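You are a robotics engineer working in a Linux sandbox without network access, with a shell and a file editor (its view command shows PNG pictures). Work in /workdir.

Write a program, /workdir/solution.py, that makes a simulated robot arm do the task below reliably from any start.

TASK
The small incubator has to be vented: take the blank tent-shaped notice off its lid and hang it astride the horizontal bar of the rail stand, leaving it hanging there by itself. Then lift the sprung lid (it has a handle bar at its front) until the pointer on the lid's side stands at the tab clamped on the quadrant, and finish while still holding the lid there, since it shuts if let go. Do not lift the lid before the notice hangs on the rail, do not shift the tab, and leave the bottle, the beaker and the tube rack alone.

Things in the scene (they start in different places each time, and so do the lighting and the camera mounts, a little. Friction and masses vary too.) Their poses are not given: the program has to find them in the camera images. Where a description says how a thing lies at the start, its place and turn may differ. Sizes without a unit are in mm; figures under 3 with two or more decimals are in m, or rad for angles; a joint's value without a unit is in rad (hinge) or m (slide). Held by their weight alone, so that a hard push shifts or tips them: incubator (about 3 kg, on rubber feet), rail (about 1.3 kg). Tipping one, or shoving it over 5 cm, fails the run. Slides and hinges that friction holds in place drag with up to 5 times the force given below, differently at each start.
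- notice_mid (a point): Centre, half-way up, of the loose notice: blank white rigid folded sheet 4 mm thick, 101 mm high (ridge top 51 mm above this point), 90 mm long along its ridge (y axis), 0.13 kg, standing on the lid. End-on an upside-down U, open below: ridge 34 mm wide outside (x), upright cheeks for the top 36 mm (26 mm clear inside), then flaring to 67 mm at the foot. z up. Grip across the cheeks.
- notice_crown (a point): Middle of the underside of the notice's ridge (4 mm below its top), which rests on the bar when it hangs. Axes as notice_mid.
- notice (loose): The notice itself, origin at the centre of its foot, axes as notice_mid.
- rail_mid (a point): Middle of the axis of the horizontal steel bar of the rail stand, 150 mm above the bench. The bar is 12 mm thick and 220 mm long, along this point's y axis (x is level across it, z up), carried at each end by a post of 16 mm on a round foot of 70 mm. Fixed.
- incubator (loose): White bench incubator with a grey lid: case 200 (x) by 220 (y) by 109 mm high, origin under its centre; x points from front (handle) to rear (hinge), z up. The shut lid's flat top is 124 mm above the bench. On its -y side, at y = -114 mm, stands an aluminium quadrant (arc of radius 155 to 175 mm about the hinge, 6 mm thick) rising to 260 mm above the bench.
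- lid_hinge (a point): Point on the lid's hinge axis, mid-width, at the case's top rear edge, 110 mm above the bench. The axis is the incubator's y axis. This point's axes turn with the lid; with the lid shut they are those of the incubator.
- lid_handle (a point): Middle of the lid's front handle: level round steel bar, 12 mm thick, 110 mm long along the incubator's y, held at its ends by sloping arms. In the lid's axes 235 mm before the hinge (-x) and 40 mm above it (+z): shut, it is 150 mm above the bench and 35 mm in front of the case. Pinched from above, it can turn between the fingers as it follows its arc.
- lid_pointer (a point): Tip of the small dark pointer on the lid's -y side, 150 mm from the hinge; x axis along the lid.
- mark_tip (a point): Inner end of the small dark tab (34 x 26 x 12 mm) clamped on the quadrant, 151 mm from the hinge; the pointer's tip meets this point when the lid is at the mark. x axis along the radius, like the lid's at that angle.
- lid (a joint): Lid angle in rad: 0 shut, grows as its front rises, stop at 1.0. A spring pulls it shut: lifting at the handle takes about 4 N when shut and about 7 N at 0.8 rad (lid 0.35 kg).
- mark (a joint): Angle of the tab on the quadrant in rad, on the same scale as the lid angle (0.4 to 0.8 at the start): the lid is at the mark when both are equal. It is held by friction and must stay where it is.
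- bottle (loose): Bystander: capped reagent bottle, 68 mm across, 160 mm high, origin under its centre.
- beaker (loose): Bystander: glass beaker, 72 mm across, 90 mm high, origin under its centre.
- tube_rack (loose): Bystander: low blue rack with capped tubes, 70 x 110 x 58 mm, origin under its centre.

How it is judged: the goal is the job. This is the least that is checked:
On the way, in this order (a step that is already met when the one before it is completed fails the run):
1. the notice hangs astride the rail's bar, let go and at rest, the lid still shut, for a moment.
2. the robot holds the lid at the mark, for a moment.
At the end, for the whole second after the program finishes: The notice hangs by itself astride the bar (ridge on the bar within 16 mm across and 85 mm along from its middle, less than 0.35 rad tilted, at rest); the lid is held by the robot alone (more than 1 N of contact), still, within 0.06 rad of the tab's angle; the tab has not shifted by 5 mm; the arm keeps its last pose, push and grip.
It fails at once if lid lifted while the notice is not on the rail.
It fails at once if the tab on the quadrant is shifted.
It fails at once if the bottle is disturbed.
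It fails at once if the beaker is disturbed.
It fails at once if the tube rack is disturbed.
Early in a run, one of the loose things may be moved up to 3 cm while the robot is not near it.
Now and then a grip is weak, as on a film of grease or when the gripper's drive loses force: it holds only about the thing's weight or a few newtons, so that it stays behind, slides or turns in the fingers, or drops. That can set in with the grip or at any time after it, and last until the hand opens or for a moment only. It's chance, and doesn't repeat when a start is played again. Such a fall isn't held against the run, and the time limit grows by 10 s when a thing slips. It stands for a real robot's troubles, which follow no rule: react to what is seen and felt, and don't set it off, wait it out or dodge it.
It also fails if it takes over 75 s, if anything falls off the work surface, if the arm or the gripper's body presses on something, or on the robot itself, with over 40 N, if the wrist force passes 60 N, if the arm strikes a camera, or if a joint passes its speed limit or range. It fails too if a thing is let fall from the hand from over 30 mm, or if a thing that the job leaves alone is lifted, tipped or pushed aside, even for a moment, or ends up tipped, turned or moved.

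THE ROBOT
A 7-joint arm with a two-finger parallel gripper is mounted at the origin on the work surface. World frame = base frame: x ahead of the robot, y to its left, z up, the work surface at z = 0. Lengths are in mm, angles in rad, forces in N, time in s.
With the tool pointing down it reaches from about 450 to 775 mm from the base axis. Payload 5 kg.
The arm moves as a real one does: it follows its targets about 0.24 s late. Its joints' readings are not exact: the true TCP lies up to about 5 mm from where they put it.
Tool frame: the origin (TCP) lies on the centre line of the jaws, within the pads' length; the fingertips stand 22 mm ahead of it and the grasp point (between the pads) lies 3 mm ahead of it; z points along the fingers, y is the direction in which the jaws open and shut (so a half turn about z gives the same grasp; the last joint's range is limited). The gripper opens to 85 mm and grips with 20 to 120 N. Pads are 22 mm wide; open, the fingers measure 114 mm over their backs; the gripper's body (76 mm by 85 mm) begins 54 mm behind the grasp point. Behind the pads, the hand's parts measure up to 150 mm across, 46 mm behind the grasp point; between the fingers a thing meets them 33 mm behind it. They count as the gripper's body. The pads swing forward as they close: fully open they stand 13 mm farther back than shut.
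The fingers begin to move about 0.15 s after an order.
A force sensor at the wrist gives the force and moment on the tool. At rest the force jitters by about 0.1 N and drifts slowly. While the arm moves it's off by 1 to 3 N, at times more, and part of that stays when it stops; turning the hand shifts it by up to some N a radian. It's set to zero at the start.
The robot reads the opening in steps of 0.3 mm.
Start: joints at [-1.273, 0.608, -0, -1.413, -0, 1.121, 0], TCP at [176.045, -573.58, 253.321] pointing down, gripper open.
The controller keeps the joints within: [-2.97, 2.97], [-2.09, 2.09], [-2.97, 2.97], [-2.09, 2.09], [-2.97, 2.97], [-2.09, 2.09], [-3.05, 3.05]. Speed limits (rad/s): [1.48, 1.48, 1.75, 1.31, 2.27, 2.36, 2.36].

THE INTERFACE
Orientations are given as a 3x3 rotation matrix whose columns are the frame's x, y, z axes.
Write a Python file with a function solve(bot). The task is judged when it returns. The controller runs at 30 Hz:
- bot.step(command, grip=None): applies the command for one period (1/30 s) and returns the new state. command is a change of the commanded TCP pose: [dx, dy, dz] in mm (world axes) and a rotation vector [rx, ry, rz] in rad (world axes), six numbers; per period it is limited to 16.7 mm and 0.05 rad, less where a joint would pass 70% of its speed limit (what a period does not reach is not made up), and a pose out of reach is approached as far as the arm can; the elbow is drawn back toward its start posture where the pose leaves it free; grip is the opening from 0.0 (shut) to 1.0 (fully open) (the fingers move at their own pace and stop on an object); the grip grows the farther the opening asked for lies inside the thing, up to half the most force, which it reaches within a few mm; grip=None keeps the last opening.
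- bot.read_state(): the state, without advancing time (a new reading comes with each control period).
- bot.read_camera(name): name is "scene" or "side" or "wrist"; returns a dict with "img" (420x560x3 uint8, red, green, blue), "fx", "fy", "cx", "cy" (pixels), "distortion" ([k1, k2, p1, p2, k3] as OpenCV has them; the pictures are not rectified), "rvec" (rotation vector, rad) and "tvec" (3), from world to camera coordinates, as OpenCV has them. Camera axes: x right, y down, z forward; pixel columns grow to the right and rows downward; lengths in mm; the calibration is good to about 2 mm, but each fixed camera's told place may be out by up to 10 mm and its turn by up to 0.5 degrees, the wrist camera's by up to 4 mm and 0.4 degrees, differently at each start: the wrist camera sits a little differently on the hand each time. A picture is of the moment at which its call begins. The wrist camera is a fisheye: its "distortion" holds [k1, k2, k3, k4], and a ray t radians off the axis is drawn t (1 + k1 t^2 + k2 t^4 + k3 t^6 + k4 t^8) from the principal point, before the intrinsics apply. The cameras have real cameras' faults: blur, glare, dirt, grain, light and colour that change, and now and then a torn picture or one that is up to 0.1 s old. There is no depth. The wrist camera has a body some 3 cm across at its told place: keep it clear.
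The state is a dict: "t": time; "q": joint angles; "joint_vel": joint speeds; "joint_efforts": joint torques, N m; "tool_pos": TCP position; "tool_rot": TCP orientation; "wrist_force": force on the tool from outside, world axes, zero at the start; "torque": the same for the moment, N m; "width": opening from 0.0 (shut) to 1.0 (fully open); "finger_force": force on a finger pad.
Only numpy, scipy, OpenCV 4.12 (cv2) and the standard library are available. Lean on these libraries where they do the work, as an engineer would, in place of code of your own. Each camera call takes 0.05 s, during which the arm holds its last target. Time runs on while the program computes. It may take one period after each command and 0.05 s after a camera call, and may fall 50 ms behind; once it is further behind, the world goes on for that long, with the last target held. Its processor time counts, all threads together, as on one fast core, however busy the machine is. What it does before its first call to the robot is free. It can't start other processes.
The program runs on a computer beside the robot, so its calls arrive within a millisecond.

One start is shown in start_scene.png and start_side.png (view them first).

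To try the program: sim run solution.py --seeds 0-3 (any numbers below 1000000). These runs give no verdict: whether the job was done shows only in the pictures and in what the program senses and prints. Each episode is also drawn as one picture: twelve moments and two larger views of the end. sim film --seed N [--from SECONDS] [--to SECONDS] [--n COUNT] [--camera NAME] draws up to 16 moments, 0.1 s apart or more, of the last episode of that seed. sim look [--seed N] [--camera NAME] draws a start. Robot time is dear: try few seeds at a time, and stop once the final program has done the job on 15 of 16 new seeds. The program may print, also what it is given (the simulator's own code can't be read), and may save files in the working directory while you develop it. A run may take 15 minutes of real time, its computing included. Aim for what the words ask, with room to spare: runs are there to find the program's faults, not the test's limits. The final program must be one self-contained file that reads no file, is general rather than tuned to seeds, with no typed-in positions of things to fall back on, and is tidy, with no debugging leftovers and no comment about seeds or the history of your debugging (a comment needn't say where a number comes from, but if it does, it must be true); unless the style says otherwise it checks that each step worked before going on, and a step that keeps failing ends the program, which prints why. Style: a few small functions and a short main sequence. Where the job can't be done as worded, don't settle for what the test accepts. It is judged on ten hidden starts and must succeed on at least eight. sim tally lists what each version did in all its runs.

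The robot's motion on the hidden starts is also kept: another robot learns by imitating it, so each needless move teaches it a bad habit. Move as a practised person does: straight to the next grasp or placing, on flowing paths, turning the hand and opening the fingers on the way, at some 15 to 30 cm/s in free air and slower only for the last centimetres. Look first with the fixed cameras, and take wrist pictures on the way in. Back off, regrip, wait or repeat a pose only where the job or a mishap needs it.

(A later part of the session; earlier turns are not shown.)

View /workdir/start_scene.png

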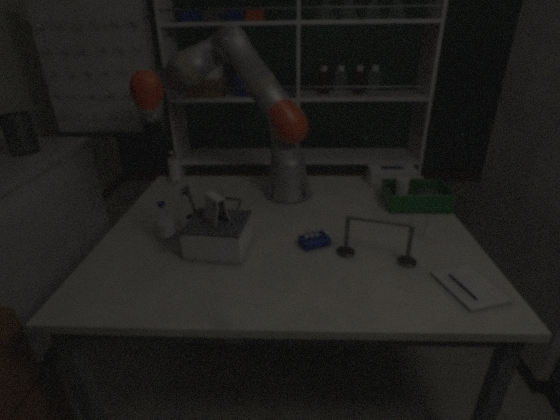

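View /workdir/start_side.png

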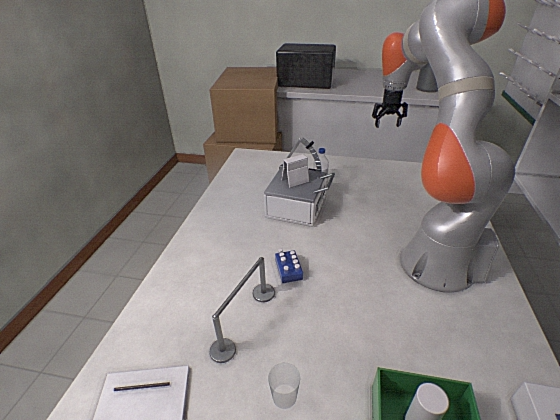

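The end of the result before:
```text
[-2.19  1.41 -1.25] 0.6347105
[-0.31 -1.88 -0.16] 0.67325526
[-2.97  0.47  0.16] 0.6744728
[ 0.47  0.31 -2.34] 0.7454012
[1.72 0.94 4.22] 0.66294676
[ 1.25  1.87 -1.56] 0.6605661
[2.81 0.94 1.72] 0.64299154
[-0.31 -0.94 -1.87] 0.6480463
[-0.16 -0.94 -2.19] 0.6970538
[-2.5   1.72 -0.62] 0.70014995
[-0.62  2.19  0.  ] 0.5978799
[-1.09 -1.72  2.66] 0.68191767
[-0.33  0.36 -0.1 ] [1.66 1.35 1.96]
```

```bash
cd /workdir; cat > t4.py <<'E'
exec(open('t3.py').read().split("O=[]")[0])
from scipy.spatial import ConvexHull
G=dict(x0=-98,x1=99,y0=-104,y1=108,zb=111,hx=-135,hz=150,ay=55,ax=-85,az=124,ar=5,q0=155,q1=175,qy=-114,sa=1.05,sw=5,sy=-114)
def inc(e,g=G,step=5):
    c=np.array([[g['x0'],g['y0'],0],[g['x1'],g['y0'],0],[g['x1'],g['y1'],0],[g['x0'],g['y1'],0.]]); E=[]
    for a,b in zip(c,np.roll(c,-1,0)):
        z=g['zb'] if np.cross(b-a,Z)@(e-a)>0 else 124
        E.append(line(a+z*Z,b+z*Z,sign=1,step=step))
    E.append(rod((g['hx'],-50,g['hz']),(g['hx'],50,g['hz']),6,e,step))
    for y in(-g['ay'],g['ay']): E.append(rod((-135,y,150),(g['ax'],y,g['az']),g['ar'],e,step))
    a=np.linspace(.15,1.0,25)
    for r in (g['q0'],g['q1']):
        E.append(np.c_[100-r*np.cos(a),0*a+g['qy'],110+r*np.sin(a),np.sin(a),0*a,np.cos(a),0*a])
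    u=np.array([-np.cos(g['sa']),0,np.sin(g['sa'])]);h=np.array([100,g['sy'],110])
    E.append(rod(h+20*u,h+150*u,g['sw'],e,step))
    return np.vstack(E)
VS=[]
for i in (1,0):
    d=pickle.load(open('d/f%d.pkl'%i,'rb'))
    s,c=d['pics'][0];H=tool(s);F,_=refine([View('wrist',[c])],pads,H,(2.5,2.5,2.5,0,0,0),(2,1,0,0,0)); o=(np.linalg.inv(H)@F)[:3,3];print(o)
    for k,(s,c) in enumerate(d['pics']):
        if np.abs(s['joint_vel']).max()<.12 and np.linalg.norm((s['tool_pos']-d['I'][:3,3])[:2])<200:
            v=View('wrist',[c]);S=pose(s['tool_rot']@o);v.P=v.P@S;v.eye=np.linalg.inv(S)@v.eye
            I,sc=refine([v],inc,d['I'],(5,5,3,0,0,.03),(3,2,1,0,0));VS.append([v,I,i,k,d])
for it in range(4):
    for k in G:
        if k in('hx','hz','q0','q1','qy','zb'):continue
        st=.01 if k=='sa' else .5
        c=G[k]+st*np.arange(-8,9)
        S=[np.mean([scores([v],lambda e:inc(e,{**G,k:x}),I[None],0 if it else 1)[0] for v,I,*_ in VS]) for x in c]
        G[k]=float(c[np.argmax(S)])
    for w in VS: w[1],sc=refine([w[0]],inc,w[1],(1,1,1,0,0,.008),(1,0,0))
    print(G,max(S))
T=[]
for v,I,i,k,d in VS:
    N,s=refine([v],lambda e:notice_edges(e,5),d['N'],(5,5,3,0,0,.05),(3,2,1,0,0))
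    print(i,k,I[:3,3],round(yaw_of(I),3),'|',N[:3,3],round(yaw_of(N),3),s)
    if (i,k) in((1,30),(1,15),(0,10),(0,25)):
        im=canvas(v,3); draw(v,inc,I,im,3);draw(v,notice_edges,N,im,3,(0,160,0)); c=np.int32(v.project(I,np.array([[-20,-30,160.]]))[0]*3)
        T.append(cv2.getRectSubPix(im,(950,800),tuple(map(float,c))))
cv2.imwrite('t2.png',np.vstack([np.hstack(T[i:i+2]) for i in (0,2)]))
# tab
def box(lo,hi,e):
    C=np.array([[x,y,z] for x in(lo[0],hi[0]) for y in(lo[1],hi[1]) for z in(lo[2],hi[2])],float)
    m=C.mean(0);w=unit(m-e);u=unit(np.cross(w,Y+.1*X));vv=np.cross(w,u)
    q=(C-e);q=np.c_[q@u,q@vv]/(q@w)[:,None];h=C[ConvexHull(q).vertices]
    return np.vstack([line(b,a,sign=1,step=3) for a,b in zip(h,np.roll(h,-1,0))])
B=dict(r0=151,r1=185,y0=-133,y1=-107,t=6)
def tab(e,g=B): return box((-g['r1'],g['y0'],-g['t']),(-g['r0'],g['y1'],g['t']),e)
A=np.arange(.3,.9,.005)
def ang(v,I,bl=1):
    Ts=np.array([I@pose((100,0,110),a*Y) for a in A]);S=np.array([scores([v],tab,T[None],bl)[0] for T in Ts]);return A[S.argmax()],S.max(),Ts[S.argmax()]
R=[ang(v,I) for v,I,*_ in VS]
print([(round(a,3),round(float(s),2)) for a,s,_ in R])
for it in range(3):
    for k in B:
        c=B[k]+.5*np.arange(-6,7)
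        S=[np.mean([scores([w[0]],lambda e:tab(e,{**B,k:x}),r[2][None],0 if it else 1)[0] for w,r in zip(VS,R)]) for x in c]
        B[k]=float(c[np.argmax(S)])
    R=[ang(v,I,0) for v,I,*_ in VS];print(B,max(S))
print([(w[2],w[3],round(float(a),3),round(float(s),2)) for w,(a,s,_) in zip(VS,R)])
E
python3 t4.py
```

View /workdir/t2.png

```text
[-2.81  0.47 -0.16]
[ 0.31  0.31 -2.97]
{'x0': -98.0, 'x1': 99.0, 'y0': -108.0, 'y1': 108.0, 'zb': 111, 'hx': -135, 'hz': 150, 'ay': 55.5, 'ax': -85.0, 'az': 124.0, 'ar': 1.0, 'q0': 155, 'q1': 175, 'qy': -114, 'sa': 1.05, 'sw': 5.5, 'sy': -114.5} 0.30412817
{'x0': -97.5, 'x1': 99.0, 'y0': -108.5, 'y1': 108.0, 'zb': 111, 'hx': -135, 'hz': 150, 'ay': 55.5, 'ax': -84.5, 'az': 124.5, 'ar': 0.0, 'q0': 155, 'q1': 175, 'qy': -114, 'sa': 1.05, 'sw': 6.0, 'sy': -114.0} 0.43860283
{'x0': -97.5, 'x1': 99.0, 'y0': -108.5, 'y1': 108.5, 'zb': 111, 'hx': -135, 'hz': 150, 'ay': 55.5, 'ax': -85.5, 'az': 124.5, 'ar': 0.0, 'q0': 155, 'q1': 175, 'qy': -114, 'sa': 1.05, 'sw': 6.0, 'sy': -114.0} 0.46025306
{'x0': -97.5, 'x1': 99.0, 'y0': -108.5, 'y1': 108.5, 'zb': 111, 'hx': -135, 'hz': 150, 'ay': 55.5, 'ax': -85.5, 'az': 124.0, 'ar': 0.0, 'q0': 155, 'q1': 175, 'qy': -114, 'sa': 1.05, 'sw': 6.0, 'sy': -114.0} 0.4630423
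1 15 [522.02 296.54  -3.62] -0.206 | [556.61 299.4  121.38] 2.452 0.55278474
1 16 [522.02 296.54  -3.62] -0.206 | [556.61 299.4  121.38] 2.452 0.5500855
1 19 [521.67 296.36  -3.81] -0.205 | [556.79 299.62 122.31] 2.456 0.5123009
1 20 [521.67 296.36  -3.81] -0.205 | [556.79 299.62 122.31] 2.456 0.51151764
1 30 [520.06 297.64  -4.5 ] -0.198 | [558.16 301.77 119.31] 2.456 0.4413277
1 31 [520.3  297.59  -4.75] -0.2 | [557.73 301.72 119.88] 2.456 0.444657
1 34 [519.21 295.23  -6.19] -0.185 | [556.84 301.64 121.56] 2.453 0.5851305
0 9 [ 599.   -126.89   -4.62] 0.039 | [606.59 -92.89 122.88] 1.096 0.4853409
0 10 [ 599.31 -126.62   -4.31] 0.037 | [606.17 -93.03 122.5 ] 1.093 0.47913012
0 11 [ 599.31 -126.62   -4.31] 0.037 | [606.17 -93.02 122.5 ] 1.093 0.4834899
0 13 [ 599.18 -126.57   -4.12] 0.039 | [606.85 -93.74 124.38] 1.102 0.42342737
0 14 [ 599.19 -126.74   -4.38] 0.038 | [606.29 -93.45 124.38] 1.096 0.39002526
0 15 [ 599.19 -126.75   -4.38] 0.038 | [606.29 -93.45 124.38] 1.096 0.39365336
0 21 [ 598.17 -127.15   -2.44] 0.034 | [606.18 -93.05 122.12] 1.099 0.46866316
0 22 [ 598.26 -127.05   -2.62] 0.033 | [606.18 -93.05 122.12] 1.099 0.46061748
0 25 [ 596.42 -126.65   -1.56] 0.028 | [598.62 -96.48 125.5 ] 1.124 0.33311427
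[(np.float64(0.75), 0.3), (np.float64(0.75), 0.3), (np.float64(0.48), 0.07), (np.float64(0.475), 0.07), (np.float64(0.735), 0.55), (np.float64(0.735), 0.55), (np.float64(0.74), 0.5), (np.float64(0.55), 0.48), (np.float64(0.56), 0.46), (np.float64(0.56), 0.44), (np.float64(0.565), 0.42), (np.float64(0.575), 0.4), (np.float64(0.57), 0.4), (np.float64(0.565), 0.37), (np.float64(0.57), 0.37), (np.float64(0.565), 0.41)]
{'r0': 152.5, 'r1': 184.0, 'y0': -132.0, 'y1': -108.0, 't': 6.0} 0.4532049
{'r0': 152.5, 'r1': 184.5, 'y0': -131.5, 'y1': -108.5, 't': 6.0} 0.5819876
{'r0': 152.0, 'r1': 184.5, 'y0': -131.5, 'y1': -108.5, 't': 6.0} 0.58550733
[(1, 15, 0.74, 0.48), (1, 16, 0.74, 0.48), (1, 19, 0.53, 0.12), (1, 20, 0.53, 0.12), (1, 30, 0.74, 0.72), (1, 31, 0.74, 0.74), (1, 34, 0.74, 0.6), (0, 9, 0.55, 0.7), (0, 10, 0.56, 0.71), (0, 11, 0.56, 0.69), (0, 13, 0.56, 0.68), (0, 14, 0.56, 0.66), (0, 15, 0.56, 0.66), (0, 21, 0.57, 0.65), (0, 22, 0.57, 0.62), (0, 25, 0.565, 0.76)]
```

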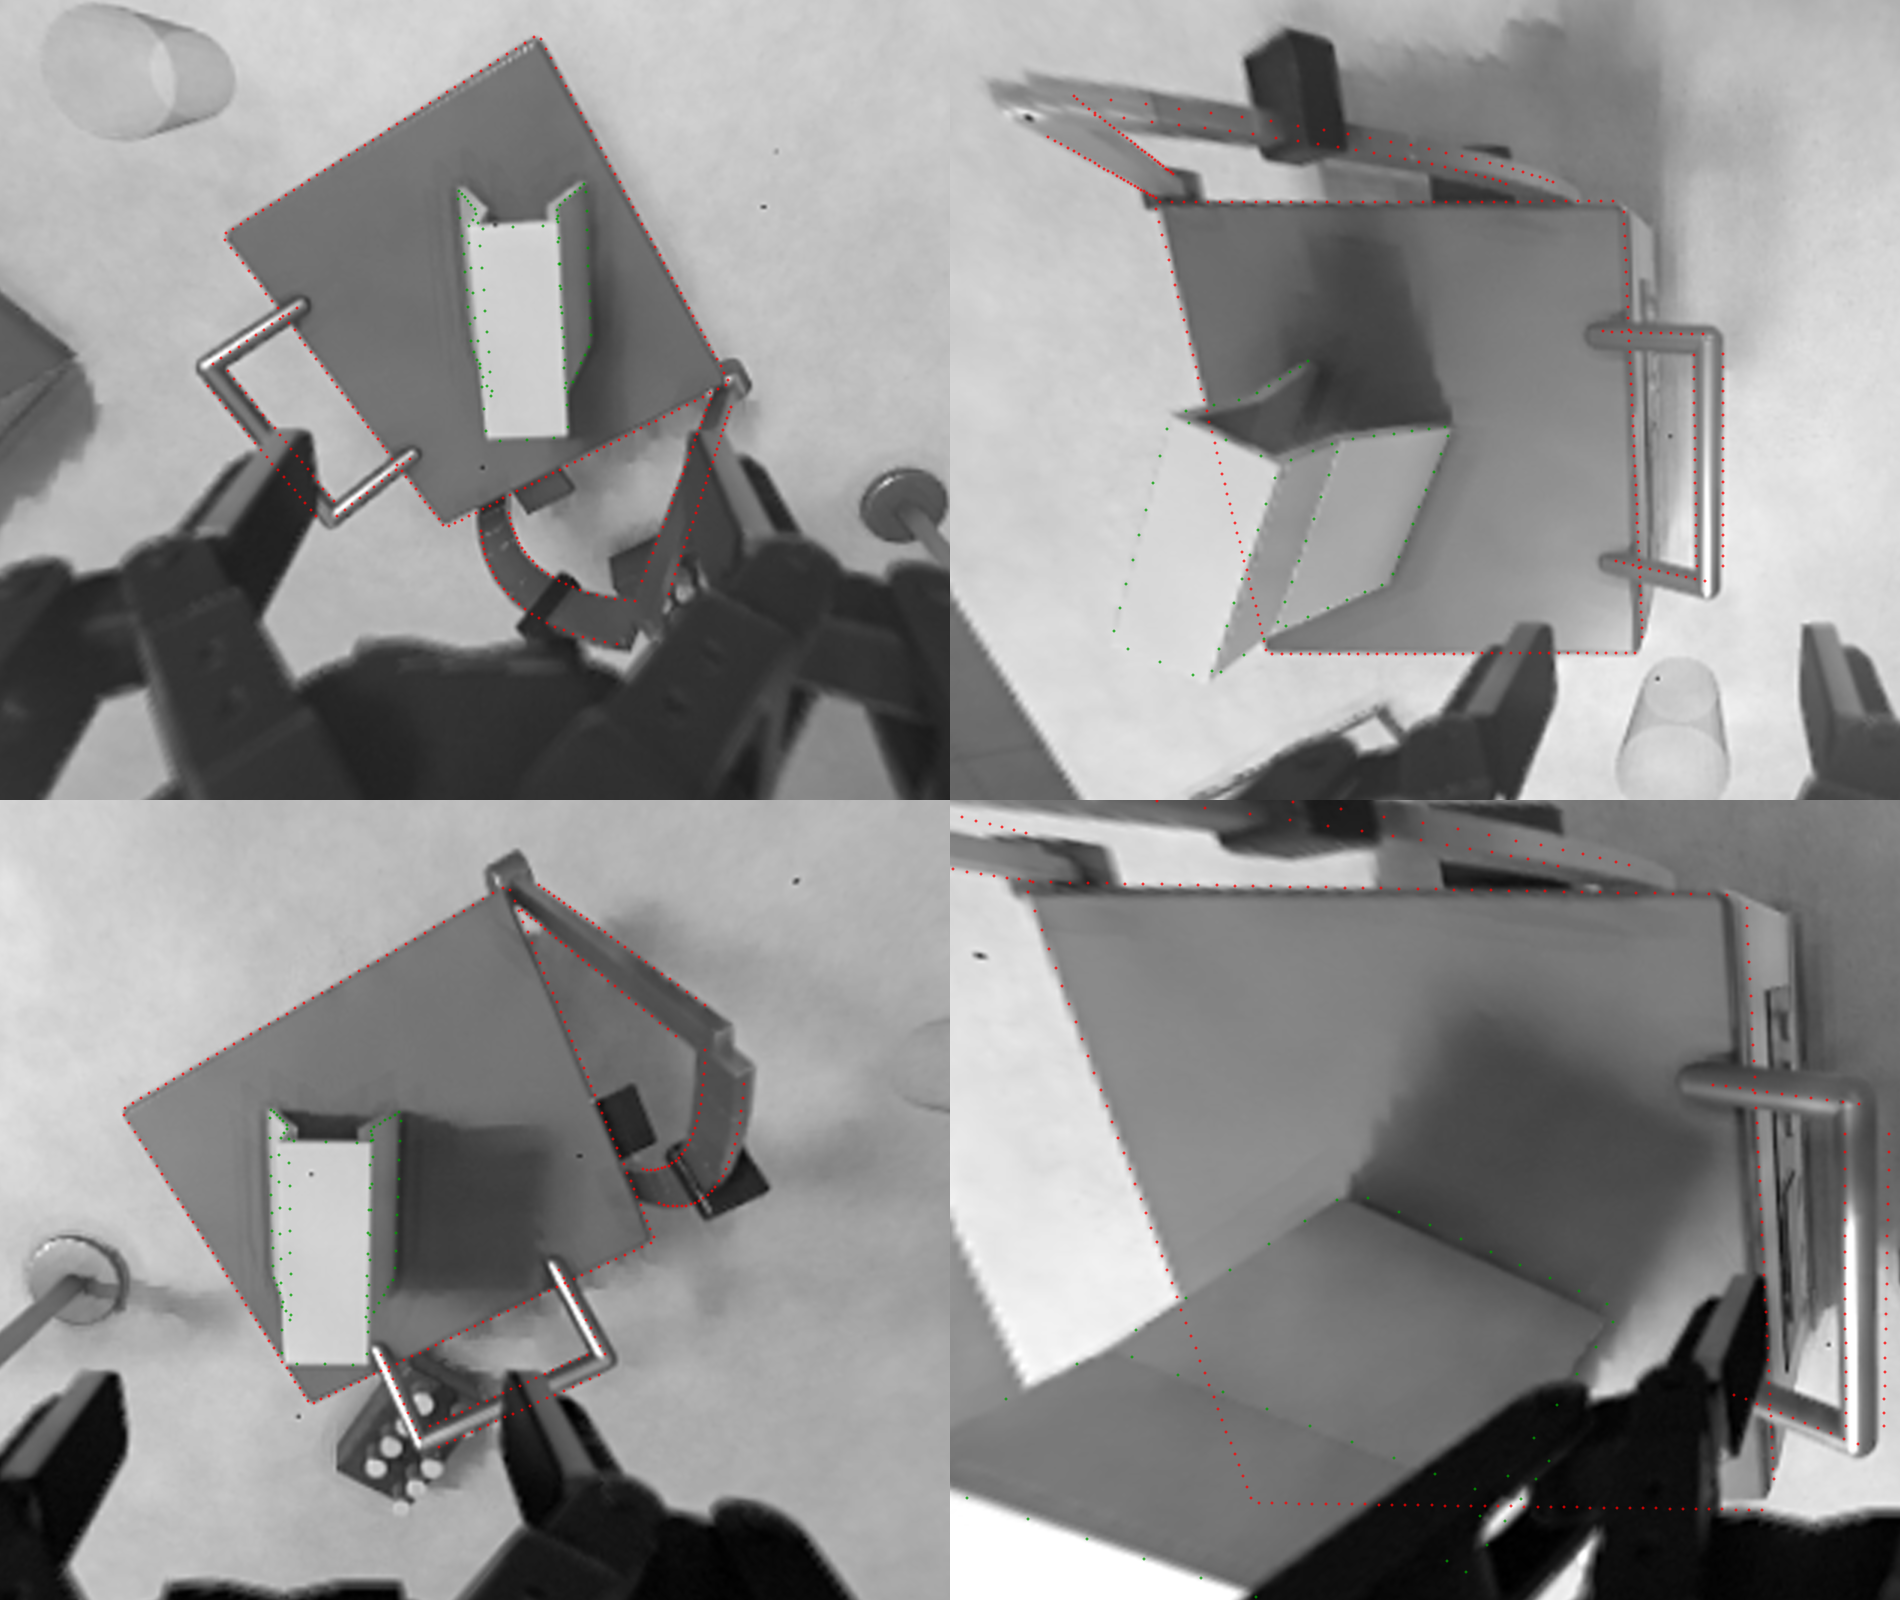

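```bash
cd /workdir; cat > part1.py <<'E'
"""Vent the incubator: hang its notice on the rail, then hold its lid at the mark.

Things are found by matching edge models to the pictures: roughly with the fixed cameras, then
closely with the wrist camera on the way in. Poses are 4x4 matrices; units are mm, rad, N and s.
"""
from functools import lru_cache

import cv2
import numpy as np
from scipy.spatial.transform import Rotation

cv2.setNumThreads(0)
RANDOM = np.random.default_rng(0)
X, Y, Z = np.eye(3)
inv, norm = np.linalg.inv, np.linalg.norm

LID_TOP, QUADRANT_TOP, BAR_TOP = 124, 265, 156
NOTICE_HEIGHT, CROWN = 101, 97
HINGE = np.array([100.0, 0, 110])       # in the incubator's axes
HANDLE = np.array([-235.0, 0, 40])      # in the lid's axes


class Failure(Exception):
    """A step cannot be done."""


# ---------------------------------------------------------------- poses

def pose(position=(0, 0, 0), turn=(0, 0, 0)):
    T = np.eye(4)
    T[:3, :3], T[:3, 3] = cv2.Rodrigues(np.array(turn, float))[0], position
    return T


def poses(offsets):
    """One pose for each row of (position, rotation vector)."""
    T = np.tile(np.eye(4), (len(offsets), 1, 1))
    T[:, :3, :3], T[:, :3, 3] = Rotation.from_rotvec(offsets[:, 3:]).as_matrix(), offsets[:, :3]
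    return T


def offset(A, B):
    """Position and rotation vector of pose B in the axes of pose A."""
    T = inv(A) @ B
    return np.r_[T[:3, 3], Rotation.from_matrix(T[:3, :3]).as_rotvec()]


def unit(v):
    return v / norm(v)


# ---------------------------------------------------------------- edge models
# A model gives the edges that show from `eye`, as rows of (point, tangent, sign). Sign 1: darker
# on the left of the tangent as seen from the eye; -1: darker on the right; 0: either.

def line(a, b, sign=0, step=10):
    a, b = np.array(a, float), np.array(b, float)
    n = max(2, int(norm(b - a) / step))
    return np.c_[np.linspace(a, b, 2 * n + 1)[1::2], np.tile([*unit(b - a), sign], (n, 1))]


def rod(a, b, radius, eye, sign=0, step=10):
    a, b = np.array(a, float), np.array(b, float)
    side = radius * unit(np.cross(b - a, eye - a))
    return np.vstack([line(a + side, b + side, sign, step), line(b - side, a - side, sign, step)])


def arc(centre, u, v, radius, angles):
    c, s = np.cos(angles)[:, None], np.sin(angles)[:, None]
    return np.c_[centre + radius * (c * u + s * v), c * v - s * u, 0 * c]


def dark_box(low, high, eye, step):
    corners = np.stack(np.meshgrid(*zip(low, high)), -1).reshape(-1, 3).astype(float)
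    ahead = unit(corners.mean(0) - eye)
    right = unit(np.cross(ahead, Y + X / 7))
    rays = (corners - eye) @ np.c_[right, np.cross(ahead, right), ahead]
    hull = cv2.convexHull(np.float32(rays[:, :2] / rays[:, 2:]), returnPoints=False).ravel()
    return np.vstack([line(corners[i], corners[j], 1, step) for i, j in zip(hull, np.roll(hull, 1))])


def lid_edges(eye):
    """The lid and its handle, in the lid's axes."""
    arms = [rod(HANDLE + y * Y, (-188, y, 16), 5, eye, 1) for y in (-55, 55)]
    return np.vstack([dark_box((-197, -107.5, 1), (-2, 107.5, 14), eye, 14),
                      rod(HANDLE - 50 * Y, HANDLE + 50 * Y, 6, eye, 1, 6), *arms])


def incubator_edges(eye):
    """The incubator with its lid shut."""
    centre = HINGE - 114 * Y
    strut = np.array([-np.cos(1.05), 0, np.sin(1.05)])
    return np.vstack([lid_edges(eye - HINGE) + np.r_[HINGE, 0, 0, 0, 0],
                      rod(centre + 30 * strut, centre + 150 * strut, 6, eye, step=20),
                      *[arc(centre, -X, Z, r, np.linspace(0.2, 1, 8)) for r in (155, 175)]])


def tab_edges(eye):
    """The tab, in the axes that the lid has at the mark."""
    return dark_box((-185, -132, -6), (-151, -108, 6), eye, 3)


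def rail_edges(eye):
    """The rail stand, from the bench under the middle of its bar."""
    edges = [rod((0, -105, 150), (0, 105, 150), 6, eye)]
    for y in (-110, 110):
        edges += [rod((0, y, 20), (0, y, 140), 8, eye, step=20),
                  arc(np.array([0, y, 6]), X, Y, 35, np.arange(14) * np.pi / 7)]
    return np.vstack(edges)


def notice_edges(eye):
    profile = np.array([(-33.5, 0, 0), (-17, 0, 65), (-17, 0, 101), (17, 0, 101), (17, 0, 65), (33.5, 0, 0)])
    faces = list(zip(profile, profile[1:]))
    shows = [np.cross(b - a, Y) @ (eye - a) > 0 for a, b in faces]
    edges = [line(p - 45 * Y, p + 45 * Y, step=8) for i, p in enumerate(profile) if any(shows[max(i - 1, 0):i + 1])]
    edges += [line(a + y * Y, b + y * Y, step=6) for (a, b), shown in zip(faces, shows)
              for y in (-45, 45) if shown or eye[1] / y > 1]
    return np.vstack(edges)


def pad_edges(eye):
    """The pads of the fully open hand, in the tool's axes."""
    return np.vstack([edge for s, y in ((-1, -42.5), (1, 42.5)) for edge in (
        line((10, y, 6), (-10, y, 6), s, 2), line((-11, y, 5), (-11, y, -15), s, 2),
        line((11, y, 4), (11, y, -24), 0, 3), line((11, y + s, 6), (11, y + 6 * s, 6), 0, 1))])


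# ---------------------------------------------------------------- matching

@lru_cache
def rectifier(fx, fy, cx, cy, *distortion):
    """Camera matrix of the rectified picture, and the maps that make it."""
    K = np.array([[fx, 0, cx], [0, fy, cy], [0, 0, 1]])
    if len(distortion) == 5:
        return K, cv2.initUndistortRectifyMap(K, np.array(distortion), None, K, (560, 420), cv2.CV_16SC2)
    wide = np.array([[fx, 0, 360], [0, fy, 300], [0, 0, 1]])
    return wide, cv2.fisheye.initUndistortRectifyMap(K, np.array(distortion), np.eye(3), wide, (720, 480), cv2.CV_16SC2)


class View:
    """The mean of a camera's shots, as a pyramid of edge directions."""

    def __init__(self, shots, shift=(0, 0, 0), smooth=0.7):
        shot = shots[0]
        K, maps = rectifier(shot["fx"], shot["fy"], shot["cx"], shot["cy"], *shot["distortion"])
        to_camera = pose(shot["tvec"], shot["rvec"]) @ pose(shift)
        self.P, self.eye = K @ to_camera[:3], inv(to_camera)[:, 3]
        grey = np.mean([cv2.cvtColor(s["img"], cv2.COLOR_RGB2GRAY) for s in shots], 0, dtype=np.float32)
        grey = cv2.remap(grey, *maps, cv2.INTER_LINEAR, borderMode=cv2.BORDER_REPLICATE)
        self.grey = grey / (1 + float(np.percentile(grey[::8, ::8], 85)))
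        light = cv2.GaussianBlur(cv2.log(self.grey + 0.15), (0, 0), smooth)
        gx, gy = cv2.Sobel(light, -1, 1, 0, scale=1 / 8), cv2.Sobel(light, -1, 0, 1, scale=1 / 8)
        strength = np.sqrt(cv2.dilate(gx * gx + gy * gy, None) + 0.025 ** 2)
        gx, gy = gx / strength, gy / strength
        self.levels = [cv2.merge([gx, gy, gx * gx - gy * gy, 2 * gx * gy])]

    def hide(self, T, points):
        """Ignore what lies behind the convex body with these corners, given in the axes of T."""
        h = np.c_[points, np.ones(len(points))] @ (self.P @ T).T
        cv2.fillConvexPoly(self.levels[0], cv2.convexHull(np.int32(h[:, :2] / h[:, 2:])), (0, 0, 0, 0))
        del self.levels[1:]

    def edges(self, model, T):
        return np.float32(model((inv(T) @ self.eye)[:3]))

    def score(self, edges, Ts, level):
        """For each pose, how well the picture bears the edges out: 0 not at all, 1 fully."""
        while len(self.levels) <= level:
            self.levels.append(cv2.pyrDown(self.levels[-1]))
        P = np.float32(self.P @ Ts).transpose(1, 0, 2)
        h, d = P[..., :3] @ edges[:, :3].T + P[..., 3:], P[..., :3] @ edges[:, 3:6].T
        u, v = h[:2] / np.maximum(h[2], 1)
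        nx, ny = v * d[2] - d[1], d[0] - u * d[2]
        length = np.sqrt(nx * nx + ny * ny) + 1e-6
        nx, ny = nx / length, ny / length
        f = cv2.remap(self.levels[level], u / 2 ** level, v / 2 ** level, cv2.INTER_LINEAR)
        signed = edges[:, 6] * (f[..., 0] * nx + f[..., 1] * ny)
        either = f[..., 2] * (nx * nx - ny * ny) + 2 * f[..., 3] * nx * ny
        return np.where(edges[:, 6] != 0, signed, either).mean(1)


def fit(views, model, T, spread, levels=(2, 1, 1, 0, 0, 0, 0), count=150):
    """(score, pose) of the best match about T, by the cross-entropy method; spread is in T's axes."""
    edges = [view.edges(model, T) for view in views]
    draws = RANDOM.normal(size=(3 * count, 6)) * spread
    for level in levels:
        Ts = T @ poses(draws)
        scores = np.mean([view.score(e, Ts, level) for view, e in zip(views, edges)], 0)
        best = np.argsort(-scores)[:count // 10]
        elite = draws[best]
        mixes = RANDOM.normal(size=(count, len(elite))) / np.sqrt(len(elite))
        draws = np.vstack([elite[:3], elite[:5].mean(0) + mixes @ (elite - elite.mean(0))])
    return scores[best[0]], Ts[best[0]]
E
cat > t5.py <<'E'
from part1 import *
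import pickle,time
np.set_printoptions(precision=1,suppress=True,linewidth=170)
def tool(s):
    T=pose(s['tool_pos']);T[:3,:3]=s['tool_rot'];return T
def yaw(T): return np.arctan2(T[1,0],T[0,0])
VS=[]
for i in (1,0):
    d=pickle.load(open('d/f%d.pkl'%i,'rb'))
    s,c=d['pics'][0];H=tool(s);sc,F=fit([View([c])],pad_edges,H,(2.5,2.5,2.5,0,0,0)); o=offset(H,F)[:3];print(o,sc)
    L=np.array([[s['t'],*s['tool_pos']] for s,_ in d['log']]);vel=np.gradient(L[:,1:],L[:,0],axis=0)
    for k,(s,c) in enumerate(d['pics']):
        t=time.process_time();v=View([c],s['tool_rot']@o);t1=time.process_time()
        r=[fit([v],m,d[n],(10,10,3,0,0,.05),(3,2,2,1,1,0,0,0,0)) for m,n in((incubator_edges,'I'),(notice_edges,'N'),(rail_edges,'R'))]
        t2=time.process_time();ve=vel[np.argmin(abs(L[:,0]-s['t']))]
        if k>4:print(k,ve.round(),*[f"| {sc:.2f} {T[:3,3]} {yaw(T):.3f}" if sc>.15 else '|' for sc,T in r],np.round([(t1-t)*1e3,(t2-t1)*1e3/3]))
        if norm(ve)<25 and r[0][0]>.35: VS.append((v,r[0][1]))
B=dict(r0=120,r1=150,y0=-130,y1=-107,z0=-4,z1=4)
for it in range(5):
    for k in B:
        if k=='y1':continue
        c=B[k]+np.arange(-6,7)
        def m(g): return lambda e:dark_box((-g['r1'],g['y0'],g['z0']),(-g['r0'],g['y1'],g['z1']),e,3)
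        S=[np.mean([v.score(v.edges(m({**B,k:x}),I@pose(HINGE)),(I@pose(HINGE))[None],1 if it<2 else 0)[0] for v,I in VS]) for x in c]
        B[k]=float(c[np.argmax(S)])
    print(B,max(S))
E
OMP_NUM_THREADS=1 python3 t5.py
```

```text
[-2.7  0.7 -0.2] 0.7122551
5 [149. 179.   5.] | 0.18 [522.4 285.5  -0.6] -0.235 | 0.21 [558.7 299.5 113.2] 2.462 | 0.47 [ 583.6 -194.3   -1.7] -0.362 [4. 5.]
6 [123. 199.   4.] | 0.20 [524.  304.6 -12.6] -0.232 | 0.27 [556.2 315.4 110.4] 2.369 | 0.56 [ 584.9 -192.1    1.4] -0.353 [4. 5.]
7 [ 94. 213.   5.] | 0.30 [524.1 285.3  -3.1] -0.196 | 0.32 [555.7 306.8 114.5] 2.378 | 0.54 [ 584.2 -189.2   -6. ] -0.362 [4. 5.]
8 [ 65. 224.   5.] | 0.23 [524.7 288.6  -3.6] -0.202 | 0.40 [554.7 309.1 113.3] 2.404 | 0.51 [ 585.4 -190.8   -0. ] -0.364 [4. 5.]
9 [ 35. 230.   5.] | 0.30 [521.8 295.5  -9.1] -0.190 | 0.47 [556.4 301.3 118.4] 2.421 | 0.51 [ 586.3 -187.4   -1.2] -0.361 [4. 5.]
10 [  3. 234.   5.] | 0.28 [529.  291.6  -6.1] -0.197 | 0.45 [556.9 299.4 119.6] 2.431 | 0.59 [ 585.8 -188.3    1.6] -0.361 [4. 5.]
11 [-28. 232.   5.] | 0.36 [528.4 290.1   1.7] -0.192 | 0.36 [558.  298.6 121.3] 2.442 | 0.59 [ 586.1 -185.7    1.8] -0.364 [4. 5.]
12 [-58. 225.   5.] | 0.56 [523.6 292.7  -1.2] -0.191 | 0.47 [558.8 299.  124.2] 2.439 | 0.48 [ 580.7 -197.7   -7.1] -0.379 [4. 5.]
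13 [-69. 174.   5.] | 0.56 [522.4 296.4  -3.1] -0.213 | 0.55 [558.1 300.8 124.6] 2.476 | 0.36 [ 589.3 -198.4  -11.1] -0.298 [4. 5.]
14 [-32.  65.   1.] | 0.40 [524.4 295.7  -0.1] -0.216 | 0.47 [556.1 300.  121.1] 2.458 | 0.38 [ 604.4 -189.6   -1.4] -0.176 [4. 5.]
15 [-0.  1.  1.] | 0.36 [525.8 296.1   2.7] -0.215 | 0.54 [556.3 299.5 121.1] 2.453 | 0.30 [ 603.3 -187.4    3. ] -0.187 [4. 5.]
16 [ 0.  1. -3.] | 0.38 [523.4 294.7  -0.5] -0.221 | 0.53 [557.  300.1 122.1] 2.456 | 0.31 [ 604.1 -184.6    5.8] -0.181 [4. 5.]
17 [   1.   -0. -129.] | 0.32 [524.2 296.    1. ] -0.200 | 0.54 [556.6 299.9 122.3] 2.448 | 0.29 [ 599.8 -199.5  -11.3] -0.219 [4. 5.]
18 [ -0.  -0. -61.] | 0.30 [524.4 298.3  -3.9] -0.195 | 0.52 [556.  299.6 119.8] 2.448 | 0.21 [ 594.8 -192.2  -10.3] -0.262 [7. 5.]
19 [-0.  1. -1.] | 0.35 [523.6 296.6  -1.8] -0.216 | 0.50 [556.3 299.6 122.5] 2.450 | 0.27 [ 585.3 -188.4   -4.5] -0.352 [4. 5.]
20 [-0.  1.  2.] | 0.41 [522.6 297.5  -2.4] -0.213 | 0.48 [556.8 300.1 124.5] 2.456 | 0.27 [ 585.5 -187.8   -5.3] -0.353 [4. 5.]
21 [  2.   1. 128.] | 0.33 [523.4 294.5  -0.5] -0.224 | 0.53 [556.4 299.8 121.6] 2.453 | 0.35 [ 585.5 -186.6   -3.2] -0.352 [7. 5.]
22 [-49.  14.  27.] | 0.38 [523.9 296.8  -1.2] -0.211 | 0.54 [556. 299. 120.] 2.452 | 0.56 [ 586.9 -194.1   -8.4] -0.350 [7. 5.]
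23 [-66.  17. -11.] | 0.46 [521.8 295.2  -3.4] -0.206 | 0.49 [556.5 299.8 122.8] 2.442 | 0.51 [ 585.1 -190.4   -2.2] -0.346 [4. 5.]
24 [-67.  14. -12.] | 0.60 [521.3 296.6  -2.9] -0.211 | 0.58 [556.6 300.4 124.1] 2.445 | 0.35 [ 582.  -191.9   -4.8] -0.365 [4. 5.]
25 [-67.  12. -14.] | 0.58 [520.2 296.   -3.1] -0.211 | 0.49 [556.1 300.2 125.4] 2.448 | 0.23 [ 581.9 -199.3  -12. ] -0.362 [4. 5.]
26 [-66.   8. -12.] | 0.63 [519.8 296.1  -3.3] -0.210 | 0.49 [555.1 299.6 124.6] 2.447 | [4. 5.]
27 [-65.   5. -11.] | 0.55 [519.4 296.7  -3.6] -0.213 | 0.33 [556.5 300.3 119.1] 2.473 | [7. 5.]
28 [-62.   3. -12.] | 0.46 [519.1 296.   -0.8] -0.211 | 0.46 [555.6 300.3 121.1] 2.464 | [4. 5.]
29 [-32.   0.  -6.] | 0.45 [519.1 295.9  -0.8] -0.201 | 0.47 [556.  300.9 122.3] 2.465 | [4. 5.]
30 [-0.  0. -0.] | 0.32 [518.4 296.1  -0.3] -0.206 | 0.44 [558.1 301.8 119.1] 2.466 | [4. 5.]
31 [-0. -0. -1.] | 0.39 [520.5 301.2  -7.2] -0.199 | 0.43 [558.5 301.8 118.5] 2.471 | [4. 5.]
32 [   1.    1. -141.] | 0.46 [519.2 297.4  -1.6] -0.203 | 0.47 [557.4 301.5 120. ] 2.458 | [4. 5.]
33 [  -0.   -0. -123.] | 0.46 [520.1 297.3  -4.1] -0.208 | 0.57 [556.1 301.4 122.2] 2.448 | [5. 5.]
34 [-0. -0. -1.] | 0.45 [519.9 297.1  -3.6] -0.208 | 0.59 [556.2 301.5 121.8] 2.451 | [7. 5.]
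35 [ 0. -1. 59.] | 0.46 [520.  297.3  -4.2] -0.206 | 0.59 [556.5 301.6 121.7] 2.454 | [4. 5.]
36 [  2.   1. 190.] | 0.50 [519.8 296.9  -2.3] -0.204 | 0.45 [559.3 302.  117.3] 2.469 | [8. 5.]
37 [ 42. -35.  99.] | 0.46 [519.4 297.1  -2.2] -0.196 | 0.44 [556.8 301.4 121.7] 2.466 | [4. 5.]
38 [ 149. -153.    6.] | 0.30 [519.8 302.1  -2.9] -0.176 | 0.36 [558.7 301.9 118. ] 2.480 | 0.17 [ 568.2 -176.5    7.2] -0.473 [4. 5.]
39 [ 134. -190.   -4.] | 0.51 [520.2 297.5  -3. ] -0.198 | 0.26 [557.8 300.5 117.2] 2.426 | 0.20 [ 600.  -190.8   -0.3] -0.198 [4. 5.]
40 [ 104. -209.   -5.] | 0.44 [520.3 294.5  -1.2] -0.203 | 0.27 [571.3 275.1 117.3] 2.605 | 0.29 [ 586.1 -190.5   -4.4] -0.360 [4. 5.]
41 [  71. -222.   -4.] | 0.28 [523.7 294.1  -8.8] -0.246 | | 0.44 [ 585.3 -189.5   -3.1] -0.361 [4. 5.]
42 [  37. -230.   -4.] | 0.32 [524.5 279.8   1.5] -0.203 | | 0.50 [ 584.1 -191.8   -1.9] -0.355 [4. 5.]
43 [   3. -230.   -3.] | 0.22 [522.3 285.9   3. ] -0.182 | | 0.50 [ 583.2 -193.2   -1.5] -0.355 [4. 5.]
44 [ -17. -150.   -8.] | | | 0.49 [ 582.5 -193.6    3.4] -0.356 [4. 5.]
45 [  -6.  -33. -119.] | | | 0.51 [ 582.7 -193.4   -1.1] -0.355 [4. 5.]
46 [ 0. -1. -1.] | | | 0.40 [ 582.5 -194.3   -8.2] -0.349 [4. 5.]
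[ 0.4  0.3 -2.4] 0.799923
5 [145. 183.  10.] | 0.31 [ 594.2 -138.8    7. ] 0.036 | 0.28 [ 602.  -100.7  126.2] 1.146 | 0.33 [634.2 215.8  -1. ] -0.152 [4. 5.]
6 [119. 201.   9.] | 0.33 [ 595.3 -136.4    7.6] 0.049 | 0.40 [606.9 -87.  115.2] 1.154 | 0.38 [638.  240.8  -5.1] -0.272 [4. 5.]
7 [ 89. 215.   9.] | 0.31 [ 597.3 -150.1   10.1] 0.031 | 0.35 [605.3 -87.7 111.8] 1.160 | 0.53 [638.  241.4  -4.9] -0.275 [4. 5.]
8 [ 45. 168.   7.] | 0.35 [ 597.5 -134.     9.7] 0.033 | 0.36 [606.7 -92.1 120.2] 1.121 | 0.51 [637.3 239.1  -5.4] -0.278 [4. 5.]
9 [10. 58.  3.] | 0.30 [ 599.7 -133.4   13.4] 0.032 | 0.46 [606.2 -92.7 122.4] 1.094 | 0.56 [637.3 239.2  -6. ] -0.276 [4. 5.]
10 [-0.  0. -0.] | 0.30 [ 598.9 -131.3   11. ] 0.040 | 0.30 [607.7 -92.4 127.9] 1.101 | 0.58 [637.6 237.5  -3.5] -0.275 [4. 5.]
11 [-0.  0. -7.] | 0.25 [ 598.8 -130.7    7.6] 0.043 | 0.34 [607.4 -92.6 127. ] 1.077 | 0.57 [638.  233.1  -0.1] -0.273 [4. 5.]
12 [   1.    1. -131.] | 0.32 [ 600.3 -129.4   -0.3] 0.060 | 0.43 [606.3 -92.9 125.2] 1.090 | 0.64 [637.2 238.3  -4.3] -0.275 [4. 5.]
13 [ -0.  -1. -49.] | 0.31 [ 600.5 -129.4   -0.4] 0.054 | 0.42 [605.8 -93.1 123.3] 1.102 | 0.62 [636.9 238.9  -4.7] -0.279 [4. 5.]
14 [ 0.  2. -0.] | 0.28 [ 600.7 -129.4   -0.4] 0.057 | 0.39 [605.8 -93.1 123.3] 1.097 | 0.66 [637.1 237.8  -3.5] -0.275 [4. 5.]
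15 [-0.  1.  6.] | 0.29 [ 600.6 -129.4   -0.3] 0.055 | 0.39 [605.9 -93.3 124. ] 1.097 | 0.67 [637.2 237.7  -3.1] -0.273 [4. 5.]
16 [  0.  -0. 130.] | 0.35 [ 600.6 -128.8    0.3] 0.058 | 0.45 [606.1 -93.2 122.4] 1.100 | 0.62 [637.3 238.8  -4. ] -0.277 [4. 5.]
17 [-92. -40.  17.] | 0.38 [ 600.  -129.6   -1.8] 0.054 | 0.36 [606.9 -92.8 122.1] 1.101 | 0.43 [636.5 239.8  -6.3] -0.272 [4. 5.]
18 [-135.  -49.  -31.] | 0.38 [ 595.6 -132.6    8.5] 0.045 | 0.36 [606.6 -93.4 123.7] 1.116 | 0.31 [646.9 233.3  -5.9] -0.228 [4. 5.]
19 [-124.  -32.  -31.] | 0.20 [ 595.2 -167.7   -1.1] 0.136 | 0.38 [605.2 -93.5 122.6] 1.116 | 0.33 [639.6 238.7  -4.9] -0.255 [4. 5.]
20 [-44.  -9. -11.] | 0.29 [ 592.6 -131.7    3.4] 0.046 | 0.30 [602.5 -94.3 125.9] 1.076 | [4. 5.]
21 [-0. -0. -1.] | 0.26 [ 593.7 -129.7    3.7] 0.065 | 0.38 [604.4 -93.2 124. ] 1.093 | [4. 5.]
22 [ 1.  0. -6.] | 0.26 [ 594.2 -131.4    3.8] 0.045 | 0.37 [603.4 -94.1 125. ] 1.116 | [4. 5.]
23 [   1.    0. -160.] | 0.30 [ 593.9 -131.3    2.7] 0.042 | 0.37 [606.8 -91.9 120.3] 1.084 | [4. 5.]
24 [  -2.    1. -102.] | 0.31 [ 592.8 -131.     2.5] 0.052 | 0.34 [607.8 -91.4 121.1] 1.104 | [4. 5.]
25 [ 1. -0. -0.] | 0.28 [ 593.  -131.1    2.2] 0.046 | 0.35 [604.4 -93.3 122.9] 1.131 | [4. 5.]
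26 [  1.   0. 102.] | 0.28 [ 593.1 -129.2    0.9] 0.058 | 0.35 [596.8 -97.1 127.6] 1.098 | [4. 5.]
27 [  1.  -0. 179.] | 0.29 [ 593.6 -131.6    4.1] 0.049 | 0.29 [604.2 -92.8 122.7] 1.085 | [4. 5.]
28 [65. 64. 77.] | 0.19 [ 593.9 -182.6    7.6] 0.013 | 0.47 [606.9 -91.1 119.4] 1.084 | 0.22 [699.3 203.8 -16.9] -0.491 [4. 5.]
29 [134. 176.   0.] | 0.41 [ 593.4 -130.7    6.7] 0.063 | 0.39 [606.9 -91.3 117.4] 1.100 | 0.19 [637.5 241.1  -9.7] -0.237 [4. 5.]
30 [109. 205.  -5.] | 0.39 [ 600.  -126.9   -4.2] 0.067 | 0.29 [601.2 -88.  129.5] 1.118 | 0.25 [638.8 241.5 -13.8] -0.249 [4. 5.]
31 [ 77. 221.  -4.] | 0.44 [ 600.7 -127.8   -3.1] 0.050 | 0.47 [606.2 -90.6 124.2] 1.139 | 0.42 [637.3 229.6  -3.2] -0.274 [4. 5.]
32 [ 41. 225.  -5.] | 0.32 [ 600.8 -125.    -3.6] 0.058 | 0.56 [606.4 -88.9 123. ] 1.113 | 0.57 [640.3 239.6 -10. ] -0.274 [4. 5.]
33 [  8. 147.  -9.] | 0.15 [ 598.8 -120.8   -0.3] 0.029 | 0.23 [605.9 -86.3 127.7] 1.108 | 0.41 [637.4 233.7   5.5] -0.283 [4. 5.]
34 [   0.   31. -119.] | | | 0.53 [638.  235.8   5. ] -0.275 [4. 5.]
35 [-0. -1. -1.] | | | 0.45 [637.6 231.7  -8. ] -0.268 [4. 5.]
{'r0': 118.0, 'r1': 151.0, 'y0': -133.0, 'y1': -107, 'z0': 2.0, 'z1': 4.0} 0.28613067
{'r0': 115.0, 'r1': 151.0, 'y0': -131.0, 'y1': -107, 'z0': 6.0, 'z1': 6.0} 0.35479677
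{'r0': 115.0, 'r1': 150.0, 'y0': -130.0, 'y1': -107, 'z0': 6.0, 'z1': 6.0} 0.49670509
{'r0': 115.0, 'r1': 150.0, 'y0': -130.0, 'y1': -107, 'z0': 6.0, 'z1': 6.0} 0.49670509
{'r0': 115.0, 'r1': 150.0, 'y0': -130.0, 'y1': -107, 'z0': 6.0, 'z1': 6.0} 0.49670509
```

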